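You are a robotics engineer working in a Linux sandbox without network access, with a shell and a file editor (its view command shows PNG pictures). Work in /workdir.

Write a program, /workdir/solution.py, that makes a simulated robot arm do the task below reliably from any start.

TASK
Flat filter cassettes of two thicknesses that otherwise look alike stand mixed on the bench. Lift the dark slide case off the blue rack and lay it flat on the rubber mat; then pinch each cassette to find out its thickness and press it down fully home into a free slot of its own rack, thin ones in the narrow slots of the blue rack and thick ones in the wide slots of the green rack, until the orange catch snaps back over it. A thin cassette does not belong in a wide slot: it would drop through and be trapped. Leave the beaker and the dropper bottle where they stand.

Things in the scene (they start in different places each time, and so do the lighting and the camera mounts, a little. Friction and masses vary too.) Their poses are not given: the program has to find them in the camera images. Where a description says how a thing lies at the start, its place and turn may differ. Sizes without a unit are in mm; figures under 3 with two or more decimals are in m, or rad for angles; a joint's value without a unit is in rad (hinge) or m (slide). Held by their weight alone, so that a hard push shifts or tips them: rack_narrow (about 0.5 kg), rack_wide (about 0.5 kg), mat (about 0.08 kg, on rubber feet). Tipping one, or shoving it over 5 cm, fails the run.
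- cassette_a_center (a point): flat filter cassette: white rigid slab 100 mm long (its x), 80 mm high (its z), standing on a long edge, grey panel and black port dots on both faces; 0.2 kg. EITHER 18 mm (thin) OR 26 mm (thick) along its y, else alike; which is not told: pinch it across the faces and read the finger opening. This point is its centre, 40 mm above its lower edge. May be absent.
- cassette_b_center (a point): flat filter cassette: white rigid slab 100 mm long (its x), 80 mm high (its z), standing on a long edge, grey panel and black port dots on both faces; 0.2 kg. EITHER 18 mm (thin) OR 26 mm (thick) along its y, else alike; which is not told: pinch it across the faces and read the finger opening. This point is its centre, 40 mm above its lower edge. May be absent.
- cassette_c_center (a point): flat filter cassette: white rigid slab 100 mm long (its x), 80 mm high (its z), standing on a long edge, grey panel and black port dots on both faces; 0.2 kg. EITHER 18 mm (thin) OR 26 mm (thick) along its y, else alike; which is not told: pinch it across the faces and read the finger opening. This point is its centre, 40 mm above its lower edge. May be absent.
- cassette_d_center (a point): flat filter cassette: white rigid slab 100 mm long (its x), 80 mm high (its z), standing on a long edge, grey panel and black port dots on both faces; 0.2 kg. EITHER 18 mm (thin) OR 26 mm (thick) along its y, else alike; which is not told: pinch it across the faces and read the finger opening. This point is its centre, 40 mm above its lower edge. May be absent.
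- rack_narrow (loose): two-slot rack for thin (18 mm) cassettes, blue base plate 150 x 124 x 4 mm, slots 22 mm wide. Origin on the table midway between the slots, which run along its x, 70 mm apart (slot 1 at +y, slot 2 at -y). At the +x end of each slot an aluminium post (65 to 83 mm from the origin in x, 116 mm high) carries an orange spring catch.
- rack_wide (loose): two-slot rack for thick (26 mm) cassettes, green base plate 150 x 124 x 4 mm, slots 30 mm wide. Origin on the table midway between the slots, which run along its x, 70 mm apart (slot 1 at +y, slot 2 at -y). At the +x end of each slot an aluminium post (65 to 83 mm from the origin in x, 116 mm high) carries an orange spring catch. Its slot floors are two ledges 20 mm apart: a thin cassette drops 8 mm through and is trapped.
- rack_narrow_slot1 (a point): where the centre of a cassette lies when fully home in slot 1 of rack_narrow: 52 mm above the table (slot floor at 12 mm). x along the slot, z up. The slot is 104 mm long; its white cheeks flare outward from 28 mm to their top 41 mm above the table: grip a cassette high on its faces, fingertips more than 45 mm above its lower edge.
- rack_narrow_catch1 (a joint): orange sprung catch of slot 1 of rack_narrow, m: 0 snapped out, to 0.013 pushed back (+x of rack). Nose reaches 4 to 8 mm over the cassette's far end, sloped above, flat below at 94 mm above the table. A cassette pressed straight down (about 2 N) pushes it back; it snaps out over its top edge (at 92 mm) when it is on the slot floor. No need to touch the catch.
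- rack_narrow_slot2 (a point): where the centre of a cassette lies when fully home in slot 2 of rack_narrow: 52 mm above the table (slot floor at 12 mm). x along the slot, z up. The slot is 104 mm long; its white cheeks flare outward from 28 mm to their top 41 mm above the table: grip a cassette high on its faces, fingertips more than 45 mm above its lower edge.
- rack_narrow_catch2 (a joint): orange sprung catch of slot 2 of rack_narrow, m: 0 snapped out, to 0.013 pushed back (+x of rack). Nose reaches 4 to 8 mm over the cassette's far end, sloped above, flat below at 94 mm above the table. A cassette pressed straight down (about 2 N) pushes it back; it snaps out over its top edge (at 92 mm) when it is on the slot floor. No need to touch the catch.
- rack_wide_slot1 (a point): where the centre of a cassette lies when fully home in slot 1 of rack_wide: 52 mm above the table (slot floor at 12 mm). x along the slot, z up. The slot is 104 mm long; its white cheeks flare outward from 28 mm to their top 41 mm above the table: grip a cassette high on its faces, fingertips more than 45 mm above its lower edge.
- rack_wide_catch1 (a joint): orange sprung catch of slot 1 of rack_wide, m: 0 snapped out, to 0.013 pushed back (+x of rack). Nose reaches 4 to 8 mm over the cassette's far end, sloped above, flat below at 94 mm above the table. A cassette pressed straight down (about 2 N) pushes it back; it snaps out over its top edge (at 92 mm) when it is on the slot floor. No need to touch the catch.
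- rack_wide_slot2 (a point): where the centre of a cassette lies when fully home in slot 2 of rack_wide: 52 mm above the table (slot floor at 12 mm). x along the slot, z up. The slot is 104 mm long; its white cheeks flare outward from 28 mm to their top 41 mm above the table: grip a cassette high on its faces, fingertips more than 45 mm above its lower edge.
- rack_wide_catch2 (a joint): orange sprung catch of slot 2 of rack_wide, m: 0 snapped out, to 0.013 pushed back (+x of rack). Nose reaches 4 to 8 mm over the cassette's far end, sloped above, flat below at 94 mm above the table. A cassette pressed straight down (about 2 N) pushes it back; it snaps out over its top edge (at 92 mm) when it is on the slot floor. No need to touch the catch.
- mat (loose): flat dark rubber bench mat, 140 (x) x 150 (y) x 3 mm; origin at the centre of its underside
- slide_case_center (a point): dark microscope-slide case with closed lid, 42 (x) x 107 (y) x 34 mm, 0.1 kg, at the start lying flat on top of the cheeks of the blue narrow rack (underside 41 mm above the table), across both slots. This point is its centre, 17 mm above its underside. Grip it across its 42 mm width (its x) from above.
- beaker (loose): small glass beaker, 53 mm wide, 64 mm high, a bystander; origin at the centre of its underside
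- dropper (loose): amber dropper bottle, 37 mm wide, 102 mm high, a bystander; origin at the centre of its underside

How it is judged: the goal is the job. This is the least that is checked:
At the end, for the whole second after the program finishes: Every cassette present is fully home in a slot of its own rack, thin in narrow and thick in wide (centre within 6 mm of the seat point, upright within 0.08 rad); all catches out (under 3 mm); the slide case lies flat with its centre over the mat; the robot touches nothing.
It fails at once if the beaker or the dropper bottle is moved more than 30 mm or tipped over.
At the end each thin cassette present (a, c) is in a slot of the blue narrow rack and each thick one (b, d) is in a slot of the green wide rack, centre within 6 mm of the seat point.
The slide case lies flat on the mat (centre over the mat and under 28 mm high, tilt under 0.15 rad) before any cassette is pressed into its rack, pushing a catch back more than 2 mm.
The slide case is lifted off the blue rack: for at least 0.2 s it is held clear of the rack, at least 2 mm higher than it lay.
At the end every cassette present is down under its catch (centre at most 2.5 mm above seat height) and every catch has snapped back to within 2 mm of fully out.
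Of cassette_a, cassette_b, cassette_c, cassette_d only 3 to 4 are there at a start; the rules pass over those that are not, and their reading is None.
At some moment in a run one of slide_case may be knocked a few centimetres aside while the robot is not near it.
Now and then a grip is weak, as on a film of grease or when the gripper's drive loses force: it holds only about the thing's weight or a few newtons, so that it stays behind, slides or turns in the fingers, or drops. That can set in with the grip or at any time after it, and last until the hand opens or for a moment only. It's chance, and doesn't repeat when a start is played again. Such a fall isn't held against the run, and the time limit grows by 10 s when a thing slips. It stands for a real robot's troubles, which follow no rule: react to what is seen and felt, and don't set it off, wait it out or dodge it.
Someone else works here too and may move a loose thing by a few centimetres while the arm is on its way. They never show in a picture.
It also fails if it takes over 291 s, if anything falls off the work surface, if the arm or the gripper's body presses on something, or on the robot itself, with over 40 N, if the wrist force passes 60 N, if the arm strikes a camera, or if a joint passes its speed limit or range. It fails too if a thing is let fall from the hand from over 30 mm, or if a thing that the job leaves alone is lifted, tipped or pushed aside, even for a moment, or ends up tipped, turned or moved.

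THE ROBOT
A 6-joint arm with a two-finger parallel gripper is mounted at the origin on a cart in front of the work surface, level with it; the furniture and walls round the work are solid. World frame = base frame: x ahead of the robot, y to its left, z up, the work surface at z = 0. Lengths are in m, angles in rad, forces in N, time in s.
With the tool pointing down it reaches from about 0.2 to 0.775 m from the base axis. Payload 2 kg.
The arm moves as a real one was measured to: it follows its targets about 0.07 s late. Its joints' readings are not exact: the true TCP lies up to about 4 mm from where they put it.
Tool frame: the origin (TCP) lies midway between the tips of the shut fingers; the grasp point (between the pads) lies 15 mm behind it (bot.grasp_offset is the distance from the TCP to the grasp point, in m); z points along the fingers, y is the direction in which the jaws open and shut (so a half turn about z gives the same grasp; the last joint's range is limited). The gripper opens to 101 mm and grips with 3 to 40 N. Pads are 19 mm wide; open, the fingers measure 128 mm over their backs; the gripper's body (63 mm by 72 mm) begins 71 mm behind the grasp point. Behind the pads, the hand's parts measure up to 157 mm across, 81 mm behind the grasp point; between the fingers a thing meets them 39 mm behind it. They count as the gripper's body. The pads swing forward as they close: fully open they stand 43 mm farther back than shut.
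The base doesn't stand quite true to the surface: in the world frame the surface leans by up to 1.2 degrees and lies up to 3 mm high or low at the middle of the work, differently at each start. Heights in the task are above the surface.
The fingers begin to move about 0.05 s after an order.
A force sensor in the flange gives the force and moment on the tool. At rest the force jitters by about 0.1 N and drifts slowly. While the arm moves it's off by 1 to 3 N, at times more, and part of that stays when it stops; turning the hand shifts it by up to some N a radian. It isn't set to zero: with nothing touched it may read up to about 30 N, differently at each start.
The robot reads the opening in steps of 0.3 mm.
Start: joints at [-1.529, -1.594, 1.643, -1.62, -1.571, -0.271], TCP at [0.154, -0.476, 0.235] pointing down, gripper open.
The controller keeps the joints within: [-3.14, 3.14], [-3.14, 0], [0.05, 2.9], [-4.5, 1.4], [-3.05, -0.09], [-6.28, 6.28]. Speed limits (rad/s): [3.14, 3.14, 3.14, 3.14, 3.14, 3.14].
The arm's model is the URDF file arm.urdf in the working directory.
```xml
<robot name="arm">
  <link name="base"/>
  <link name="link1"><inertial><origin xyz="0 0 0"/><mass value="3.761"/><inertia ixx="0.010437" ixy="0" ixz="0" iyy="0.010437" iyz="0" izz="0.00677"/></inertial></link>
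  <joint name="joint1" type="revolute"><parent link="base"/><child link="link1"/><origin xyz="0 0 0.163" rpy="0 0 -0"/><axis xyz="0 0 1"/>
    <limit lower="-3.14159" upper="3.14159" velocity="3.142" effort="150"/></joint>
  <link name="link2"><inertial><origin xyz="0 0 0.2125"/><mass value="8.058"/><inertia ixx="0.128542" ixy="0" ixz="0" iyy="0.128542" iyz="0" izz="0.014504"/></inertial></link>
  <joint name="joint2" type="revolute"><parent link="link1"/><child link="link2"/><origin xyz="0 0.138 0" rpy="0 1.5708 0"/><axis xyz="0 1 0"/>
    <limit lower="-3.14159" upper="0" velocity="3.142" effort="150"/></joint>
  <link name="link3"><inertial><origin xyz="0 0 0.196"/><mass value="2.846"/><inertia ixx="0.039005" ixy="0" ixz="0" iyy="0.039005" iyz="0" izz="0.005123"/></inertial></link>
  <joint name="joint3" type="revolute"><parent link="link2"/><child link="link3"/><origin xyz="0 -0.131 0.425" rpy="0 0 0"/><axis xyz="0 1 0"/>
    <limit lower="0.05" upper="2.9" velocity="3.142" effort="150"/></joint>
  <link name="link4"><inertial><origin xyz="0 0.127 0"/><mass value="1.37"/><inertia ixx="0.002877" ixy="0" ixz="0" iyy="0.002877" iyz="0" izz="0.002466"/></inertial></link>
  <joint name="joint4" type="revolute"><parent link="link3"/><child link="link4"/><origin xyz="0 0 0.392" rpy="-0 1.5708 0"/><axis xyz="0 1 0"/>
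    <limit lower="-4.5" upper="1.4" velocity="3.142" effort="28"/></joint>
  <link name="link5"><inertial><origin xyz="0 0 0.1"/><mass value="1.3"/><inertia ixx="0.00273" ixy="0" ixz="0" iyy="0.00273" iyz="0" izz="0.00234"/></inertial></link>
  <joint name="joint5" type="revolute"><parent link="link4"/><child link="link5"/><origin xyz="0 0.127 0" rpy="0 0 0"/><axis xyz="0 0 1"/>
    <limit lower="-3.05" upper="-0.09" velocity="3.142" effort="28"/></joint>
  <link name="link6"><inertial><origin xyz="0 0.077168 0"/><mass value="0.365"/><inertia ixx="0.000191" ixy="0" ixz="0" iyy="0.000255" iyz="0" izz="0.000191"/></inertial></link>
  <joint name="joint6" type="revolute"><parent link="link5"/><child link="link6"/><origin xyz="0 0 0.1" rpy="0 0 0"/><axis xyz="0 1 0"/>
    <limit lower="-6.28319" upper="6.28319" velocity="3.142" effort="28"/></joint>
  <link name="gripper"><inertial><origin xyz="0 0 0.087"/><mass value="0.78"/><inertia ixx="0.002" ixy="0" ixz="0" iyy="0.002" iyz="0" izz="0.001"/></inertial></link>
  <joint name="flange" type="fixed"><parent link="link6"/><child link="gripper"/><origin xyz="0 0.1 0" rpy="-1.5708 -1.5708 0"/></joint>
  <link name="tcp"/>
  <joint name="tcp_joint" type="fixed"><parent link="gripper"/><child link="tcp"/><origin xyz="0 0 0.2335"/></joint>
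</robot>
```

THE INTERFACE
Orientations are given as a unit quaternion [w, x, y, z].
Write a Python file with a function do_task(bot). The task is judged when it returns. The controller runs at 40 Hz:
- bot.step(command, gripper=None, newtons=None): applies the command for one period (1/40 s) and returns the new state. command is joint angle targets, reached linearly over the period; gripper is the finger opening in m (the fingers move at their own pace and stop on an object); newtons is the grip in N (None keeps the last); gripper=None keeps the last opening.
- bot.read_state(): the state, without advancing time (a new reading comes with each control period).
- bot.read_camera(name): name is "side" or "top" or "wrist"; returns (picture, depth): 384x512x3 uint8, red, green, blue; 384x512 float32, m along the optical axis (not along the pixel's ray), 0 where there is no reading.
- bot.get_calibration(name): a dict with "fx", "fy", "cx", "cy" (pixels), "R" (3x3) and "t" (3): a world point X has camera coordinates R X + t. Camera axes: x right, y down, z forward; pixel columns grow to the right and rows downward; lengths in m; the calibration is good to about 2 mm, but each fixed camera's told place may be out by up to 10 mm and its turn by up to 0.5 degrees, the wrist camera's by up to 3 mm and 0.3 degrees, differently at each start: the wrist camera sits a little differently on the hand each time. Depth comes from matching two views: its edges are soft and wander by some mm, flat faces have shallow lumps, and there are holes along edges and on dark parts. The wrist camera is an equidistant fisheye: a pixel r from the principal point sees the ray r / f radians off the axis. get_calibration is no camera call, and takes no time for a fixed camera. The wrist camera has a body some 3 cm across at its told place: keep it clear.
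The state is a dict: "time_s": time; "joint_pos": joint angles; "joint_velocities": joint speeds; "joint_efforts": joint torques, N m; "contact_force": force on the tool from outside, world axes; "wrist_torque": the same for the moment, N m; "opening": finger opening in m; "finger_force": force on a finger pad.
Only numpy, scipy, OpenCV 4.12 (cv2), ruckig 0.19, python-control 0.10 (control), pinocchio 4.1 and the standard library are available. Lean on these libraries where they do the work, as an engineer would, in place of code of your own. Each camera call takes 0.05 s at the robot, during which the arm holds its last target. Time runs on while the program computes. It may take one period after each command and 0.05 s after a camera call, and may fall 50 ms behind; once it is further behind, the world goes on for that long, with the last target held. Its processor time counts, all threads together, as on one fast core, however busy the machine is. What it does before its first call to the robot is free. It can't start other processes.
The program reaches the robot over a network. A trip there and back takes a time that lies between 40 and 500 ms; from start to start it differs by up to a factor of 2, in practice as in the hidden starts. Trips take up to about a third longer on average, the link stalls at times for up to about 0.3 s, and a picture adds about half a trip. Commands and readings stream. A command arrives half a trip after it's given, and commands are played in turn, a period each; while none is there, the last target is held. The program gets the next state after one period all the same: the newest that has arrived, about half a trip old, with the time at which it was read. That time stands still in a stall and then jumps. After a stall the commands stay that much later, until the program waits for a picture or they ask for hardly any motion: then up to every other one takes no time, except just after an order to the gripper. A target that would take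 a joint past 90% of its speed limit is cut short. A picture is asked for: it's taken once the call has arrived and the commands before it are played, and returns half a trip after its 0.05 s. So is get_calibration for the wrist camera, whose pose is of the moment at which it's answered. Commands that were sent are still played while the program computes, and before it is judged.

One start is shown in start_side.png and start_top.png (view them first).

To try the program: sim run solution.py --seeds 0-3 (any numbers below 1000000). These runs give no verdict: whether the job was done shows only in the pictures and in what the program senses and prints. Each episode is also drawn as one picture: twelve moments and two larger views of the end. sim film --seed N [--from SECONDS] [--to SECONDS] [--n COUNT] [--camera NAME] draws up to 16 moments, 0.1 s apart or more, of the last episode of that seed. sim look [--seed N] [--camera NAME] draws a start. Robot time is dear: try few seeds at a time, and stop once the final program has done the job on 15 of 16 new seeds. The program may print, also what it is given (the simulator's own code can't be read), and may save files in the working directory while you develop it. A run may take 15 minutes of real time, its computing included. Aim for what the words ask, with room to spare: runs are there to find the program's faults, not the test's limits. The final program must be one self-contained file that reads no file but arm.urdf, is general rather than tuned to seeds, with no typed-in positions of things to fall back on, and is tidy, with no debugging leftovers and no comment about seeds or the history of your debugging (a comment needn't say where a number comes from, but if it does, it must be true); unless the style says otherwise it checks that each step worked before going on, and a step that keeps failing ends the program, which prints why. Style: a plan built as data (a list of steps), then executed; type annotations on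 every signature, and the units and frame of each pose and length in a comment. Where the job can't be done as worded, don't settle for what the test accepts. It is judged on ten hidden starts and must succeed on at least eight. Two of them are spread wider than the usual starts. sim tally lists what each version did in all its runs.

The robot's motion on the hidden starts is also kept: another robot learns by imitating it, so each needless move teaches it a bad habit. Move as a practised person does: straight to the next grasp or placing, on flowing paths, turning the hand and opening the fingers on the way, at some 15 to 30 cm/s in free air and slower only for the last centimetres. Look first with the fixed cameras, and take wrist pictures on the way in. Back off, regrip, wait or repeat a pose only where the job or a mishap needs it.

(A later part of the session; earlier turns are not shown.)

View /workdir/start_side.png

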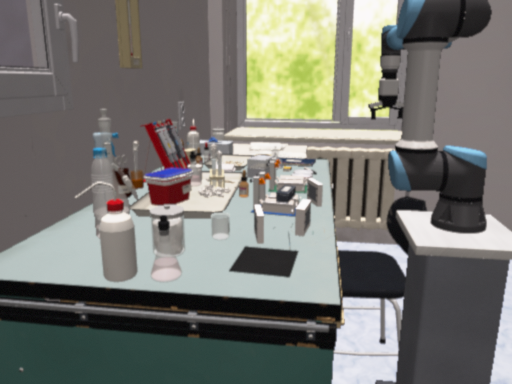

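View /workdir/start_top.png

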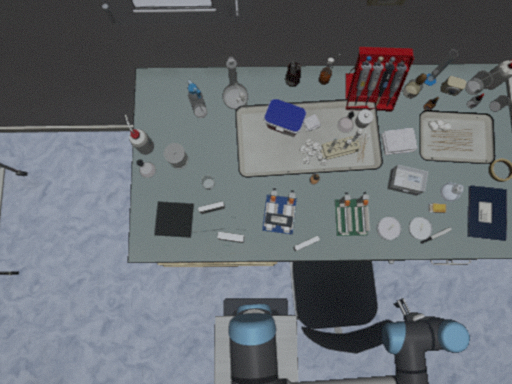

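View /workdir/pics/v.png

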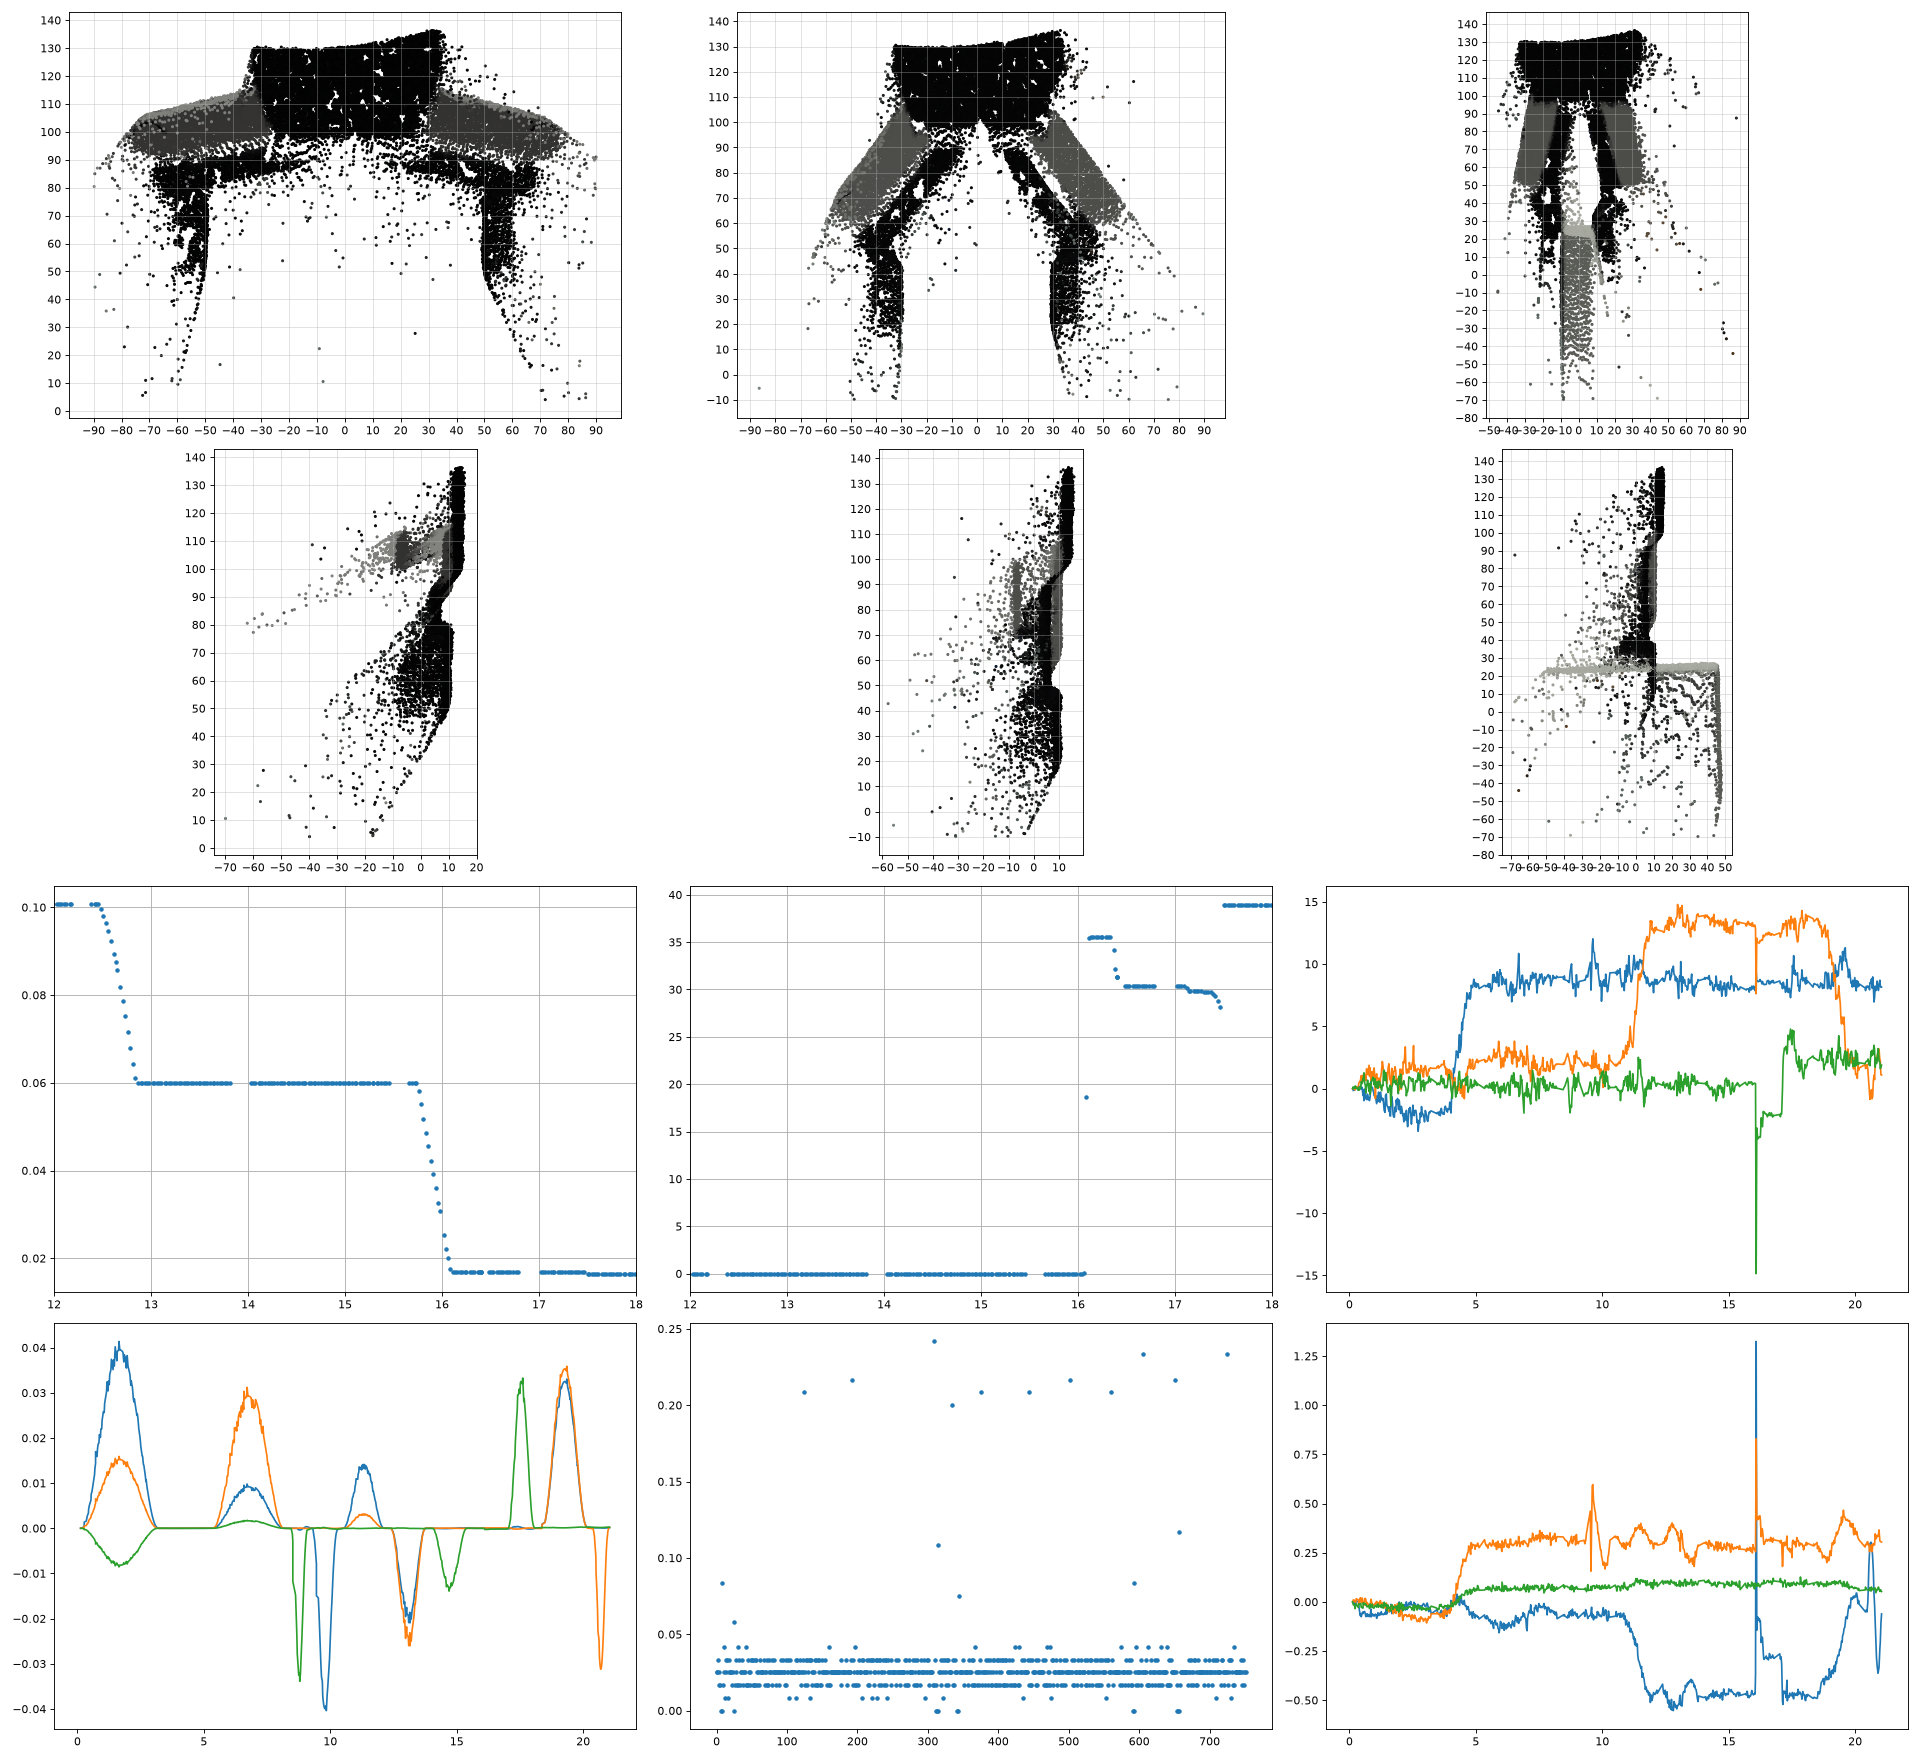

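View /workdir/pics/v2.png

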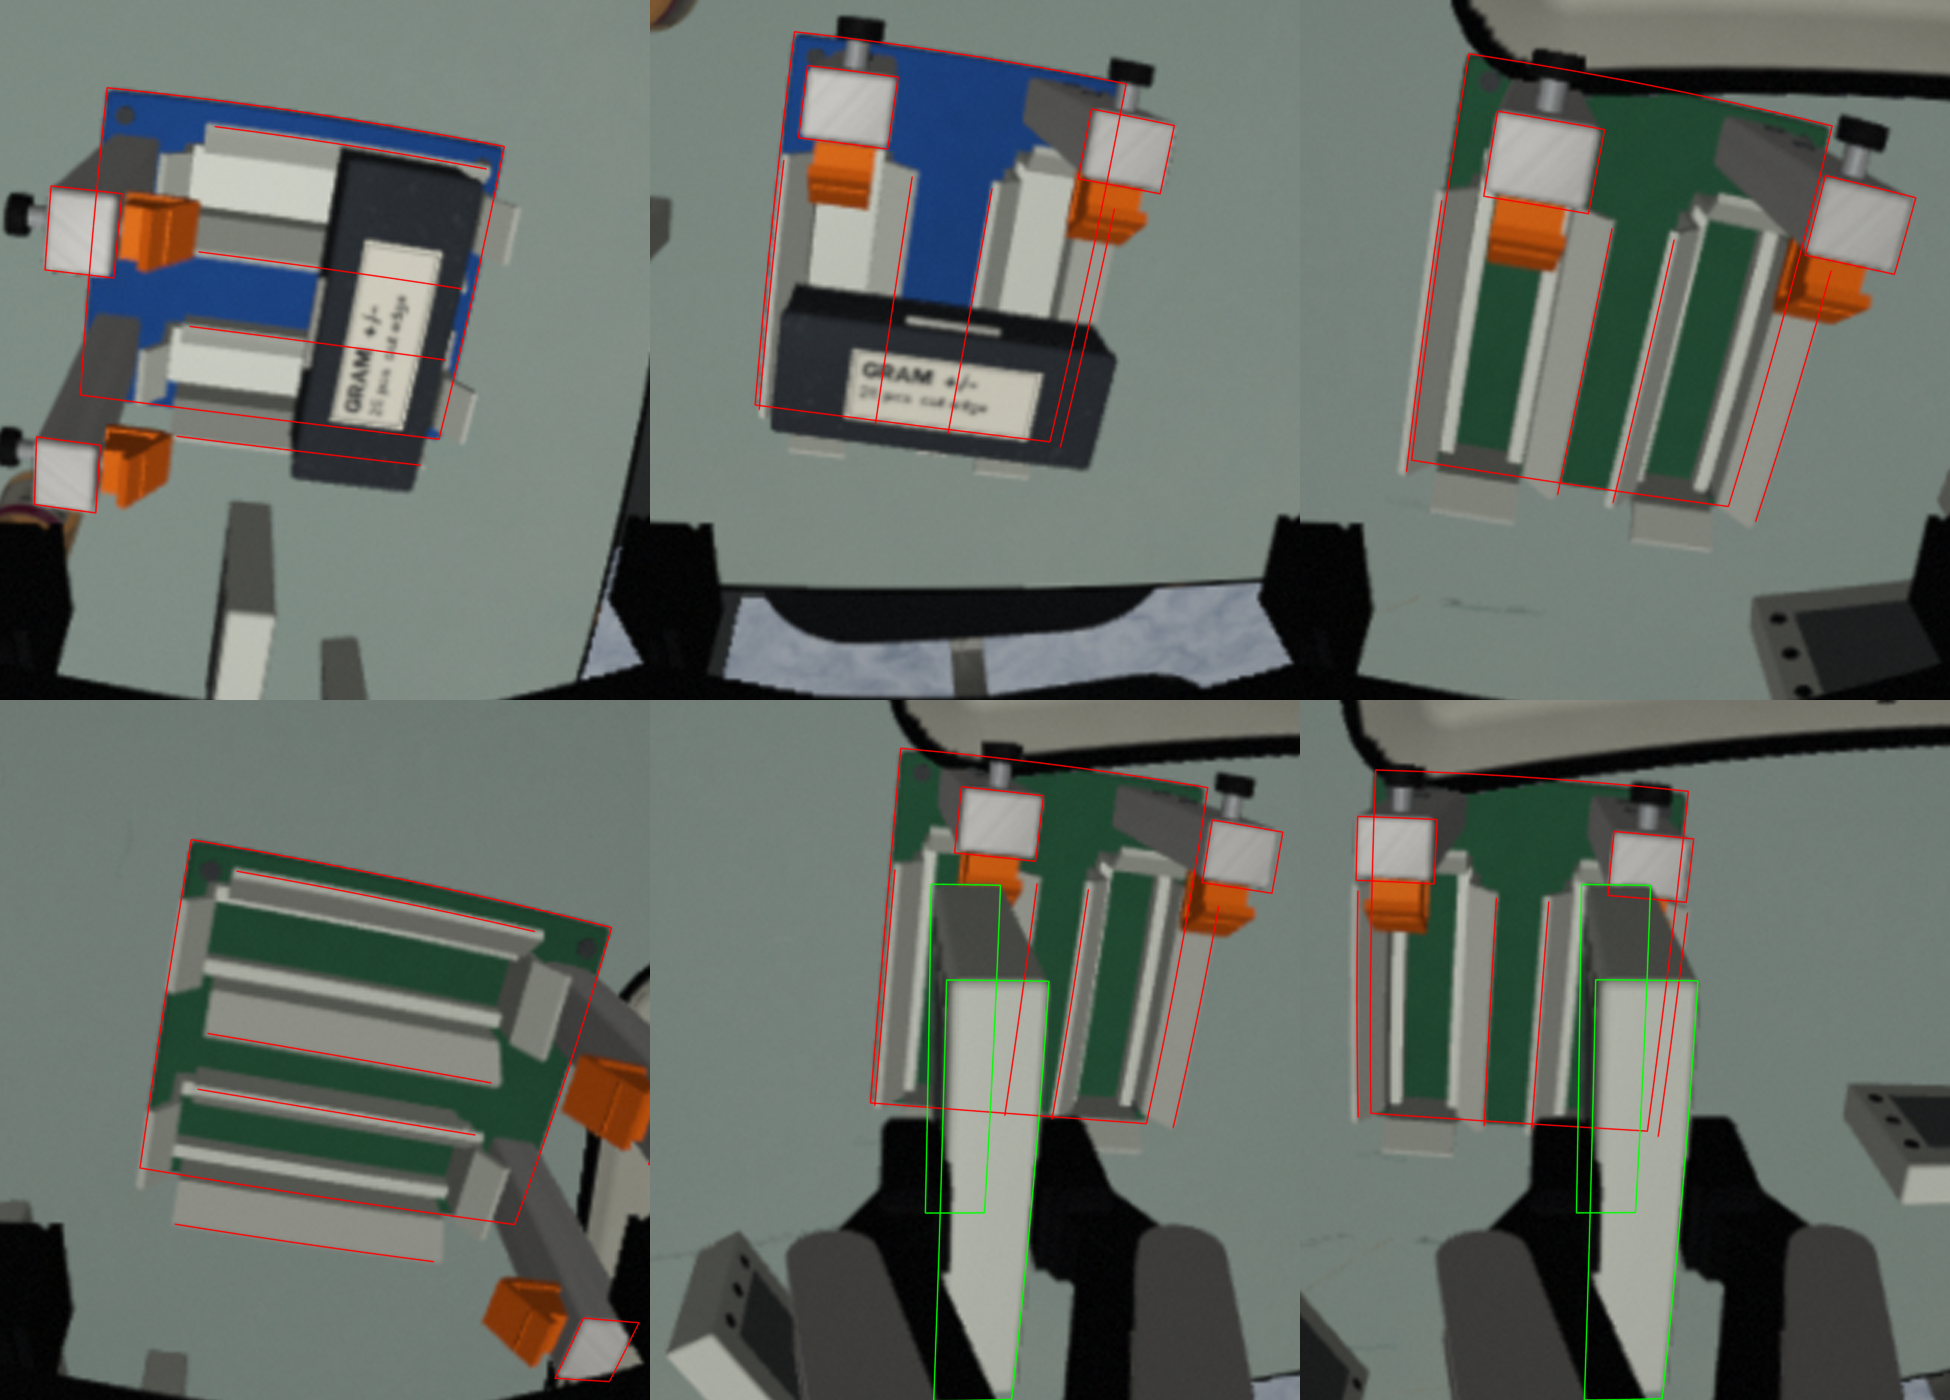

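```bash
cd /workdir; export OMP_NUM_THREADS=1 OPENBLAS_NUM_THREADS=1; cat > dev/t3.py <<'E'
from t1 import *
import p1
import matplotlib; matplotlib.use('Agg'); import matplotlib.pyplot as plt
p1.rack_edges=lambda th: outline(PLATE, PLATE_TOP - 0.001) + [e for post in POSTS for e in outline(post, POST_TOP)]
log,p=pickle.load(open('data/tour.pkl','rb'))
ys=np.arange(-6,17,.2)*1e-3;zs=np.arange(8,46,.2)*1e-3
fig,a=plt.subplots(2,3,figsize=(20,20));a=a.ravel();tot=0
for j,i in enumerate((2,3,5,10,11)):
    im,dp,c,s,T=p[i];cam=Camera(c,True);v=View(cam,cam.told,im,dp)
    r=measure_rack(v,'green',THICK,pose(.6,.04));print(coordinates(r),coordinates(inverse(v.bench)@r)[2:])
    k=0
    for sy in SLOT_Y:
        for sd in(1,-1):
            Y=sy+sd*(.015+ys);xs=np.linspace(-.03,.02,30)
            for z,ls in((.041,'-'),):
                G=np.stack(np.broadcast_arrays(xs[:,None],Y[None],z),-1)
                pr=cv2.remap(im.astype('f4'),v.pixels(r,G).astype('f4'),None,cv2.INTER_CUBIC).mean(0)
                e=apply(inverse(r),v.eye[:3,3]);sl=sd*(e[1]-Y[-30])/(e[2]-z)
                a[j].plot(ys*1e3,pr.mean(1)+100*k,ls,label=f'{sl:.2f}')
            k+=1
    a[j].legend();a[j].grid();a[j].set_xticks(range(-6,17))
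plt.tight_layout();plt.savefig('pics/v.png',dpi=70)
for f in sorted(glob.glob('data/top_*')):
    im,dp,c=pickle.load(open(f,'rb'))['top'];cam=Camera(c,False);v=View(cam,cam.told,im,dp)
    hsv=cv2.cvtColor(im,cv2.COLOR_RGB2HSV);m=v.between(-.01,.04)
    g=m&(hsv[...,1]>75)&(hsv[...,0]>45)&(hsv[...,0]<98)&(v.brightness>.3)
    print((v.colours['green']&m).sum(),(v.colours['blue']&m).sum(),(v.colours['orange']&v.between(.08,.13)).sum(),np.percentile(hsv[g],[10,50,90],axis=0).T.ravel(),np.median(hsv[v.bare],axis=0))
E
python dev/t3.py
```

View /workdir/pics/v.png

```text
Traceback (most recent call last):
  File "/workdir/dev/t3.py", line 10, in <module>
    r=measure_rack(v,'green',THICK,pose(.6,.04));print(coordinates(r),coordinates(inverse(v.bench)@r)[2:])
  File "/workdir/dev/p1.py", line 333, in measure_rack
    raise StepFailed(f"the {colour} rack is not where it was")
p1.StepFailed: the green rack is not where it was
```

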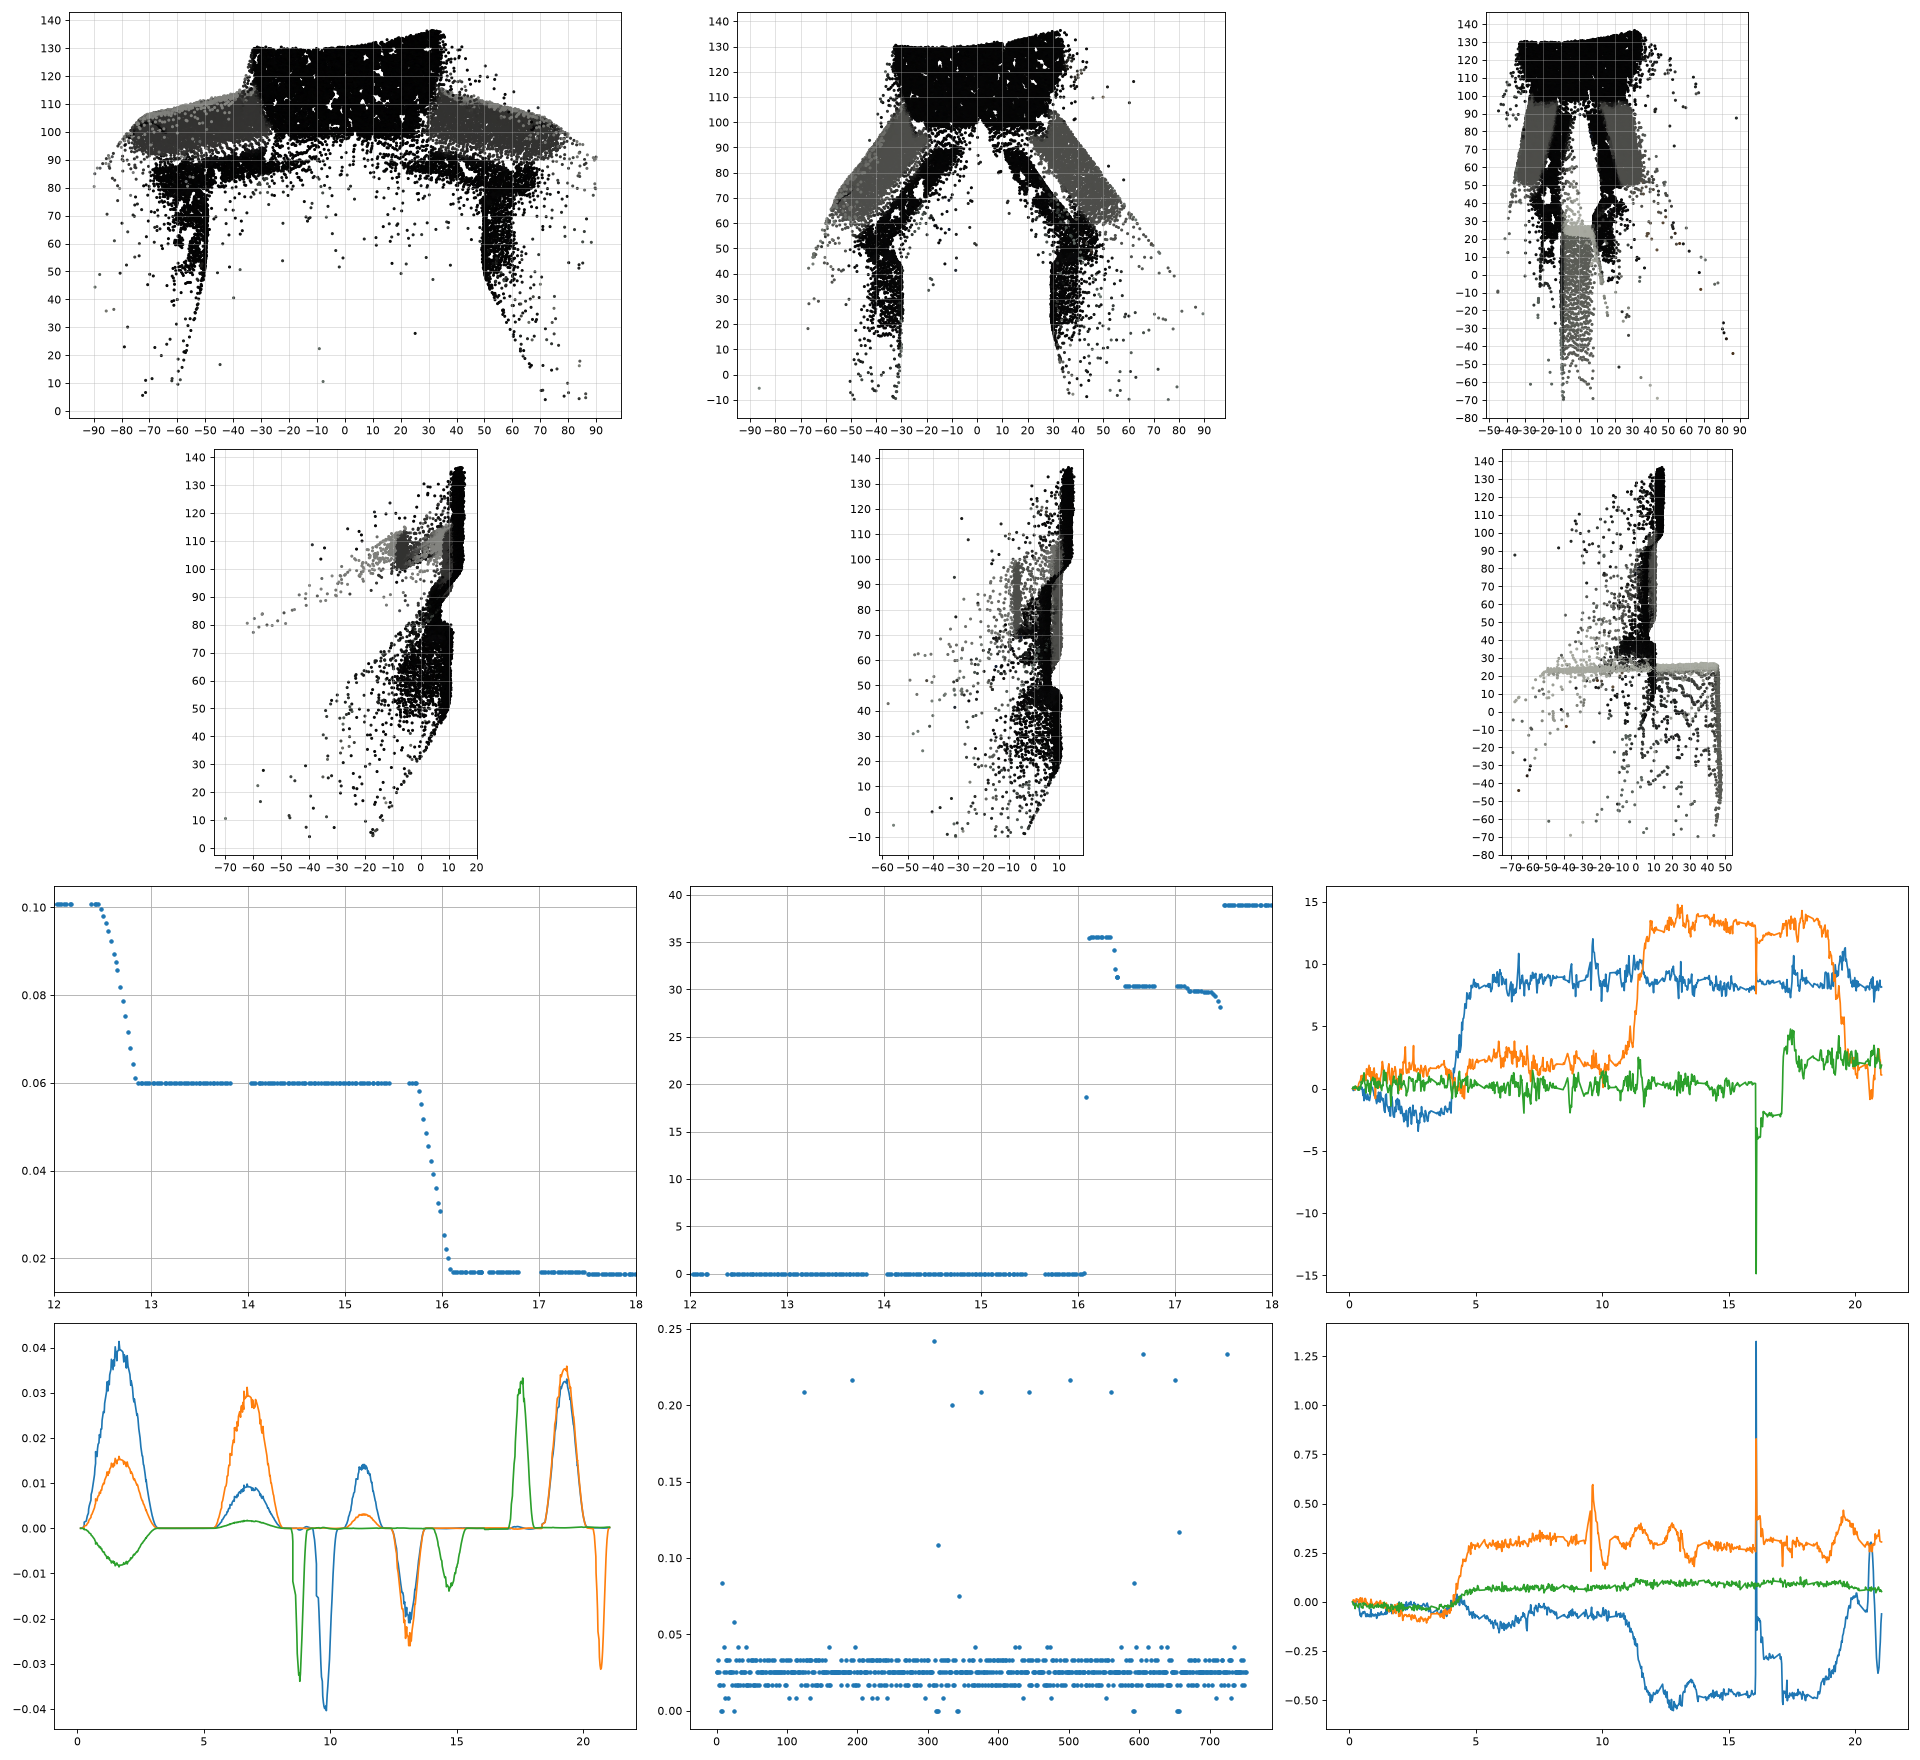

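```bash
cd /workdir; export OMP_NUM_THREADS=1 OPENBLAS_NUM_THREADS=1; sed -i 's/length < 0.2:/length < 0.1:/' dev/p1.py; python dev/t3.py
```

```text
[ 0.6104  0.015   0.0043 -0.186   0.0018  0.0131] [-0.005  -0.1861  0.0041 -0.001 ]
[ 0.6107  0.0148  0.0044 -0.1864  0.0014  0.0131] [-0.0047 -0.1864  0.0053 -0.001 ]
[ 0.6111  0.0122  0.0064 -0.1827  0.0052  0.0076] [-0.0024 -0.1827  0.0046  0.0011]
[ 0.6103  0.0152  0.0027 -0.1902 -0.0003  0.0166] [-0.0066 -0.1902  0.0026  0.0019]
[ 0.6111  0.0154  0.0032 -0.1873 -0.0017  0.0131] [-0.0064 -0.1873  0.0021 -0.0015]
237 271 51 [ 75.  76.  78.  84. 106. 119.  98. 105. 112.] [ 88.  21. 152.]
264 260 46 [ 73.   76.   77.   86.2 110.  125.   92.   98.  104.8] [ 75.  26. 146.]
204 253 43 [ 73.   75.   77.   83.  109.5 128.   81.   87.   94. ] [ 85.  21. 150.]
209 270 39 [ 74.  75.  77.  82. 110. 126.  80.  85.  92.] [ 88.  23. 132.]
215 247 45 [ 76.   78.   79.   81.  113.  132.   82.9  89.   97.1] [ 94.  29. 134.]
190 255 38 [ 75.   77.   78.6  83.  110.  131.   70.   76.   83. ] [ 85.  21. 132.]
153 225 36 [ 76.   78.   79.   80.   95.5 108.5  81.   85.   91. ] [ 90.  23. 127.]
237 234 41 [ 77.   79.   80.   82.5 113.  131.   79.   85.   93. ] [ 97.  33. 144.]
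223 285 47 [ 75.  77.  79.  81. 108. 126.  78.  82.  90.] [ 85.  20. 141.]
203 230 22 [ 73.1  75.   77.   84.  108.  122.9  80.   85.   92. ] [ 84.  20. 131.]
215 260 39 [ 77.  79.  80.  82. 111. 131.  74.  81.  88.] [ 90.  24. 132.]
187 241 37 [ 76.   77.   79.   81.  102.  115.   96.2 101.  107. ] [ 82.  18. 153.]
143 214 40 [ 77.   78.   80.   81.   92.  102.8  89.   94.   98.8] [ 90.  23. 136.]
165 255 42 [ 74.  76.  77.  80.  97. 109.  91.  96. 102.] [ 88.  22. 137.]
201 258 40 [ 73.  75.  77.  83. 106. 121.  84.  90.  96.] [ 80.  18. 153.]
214 255 38 [ 74.   75.   77.   84.  110.5 128.   87.   93.  102. ] [ 88.  24. 147.]
137 242 37 [ 78.  80.  83.  80.  92. 104.  75.  80.  84.] [ 96.  32. 130.]
258 233 30 [ 74.   75.   77.   81.5 108.5 125.   94.  100.  108. ] [ 79.  20. 145.]
179 273 41 [ 77.  79.  81.  83.  96. 108.  87.  92.  97.] [ 93.  26. 139.]
204 189 31 [ 74.  76.  79.  82. 107. 129.  70.  76.  83.] [ 82.  21. 128.]
```

View /workdir/pics/v.png

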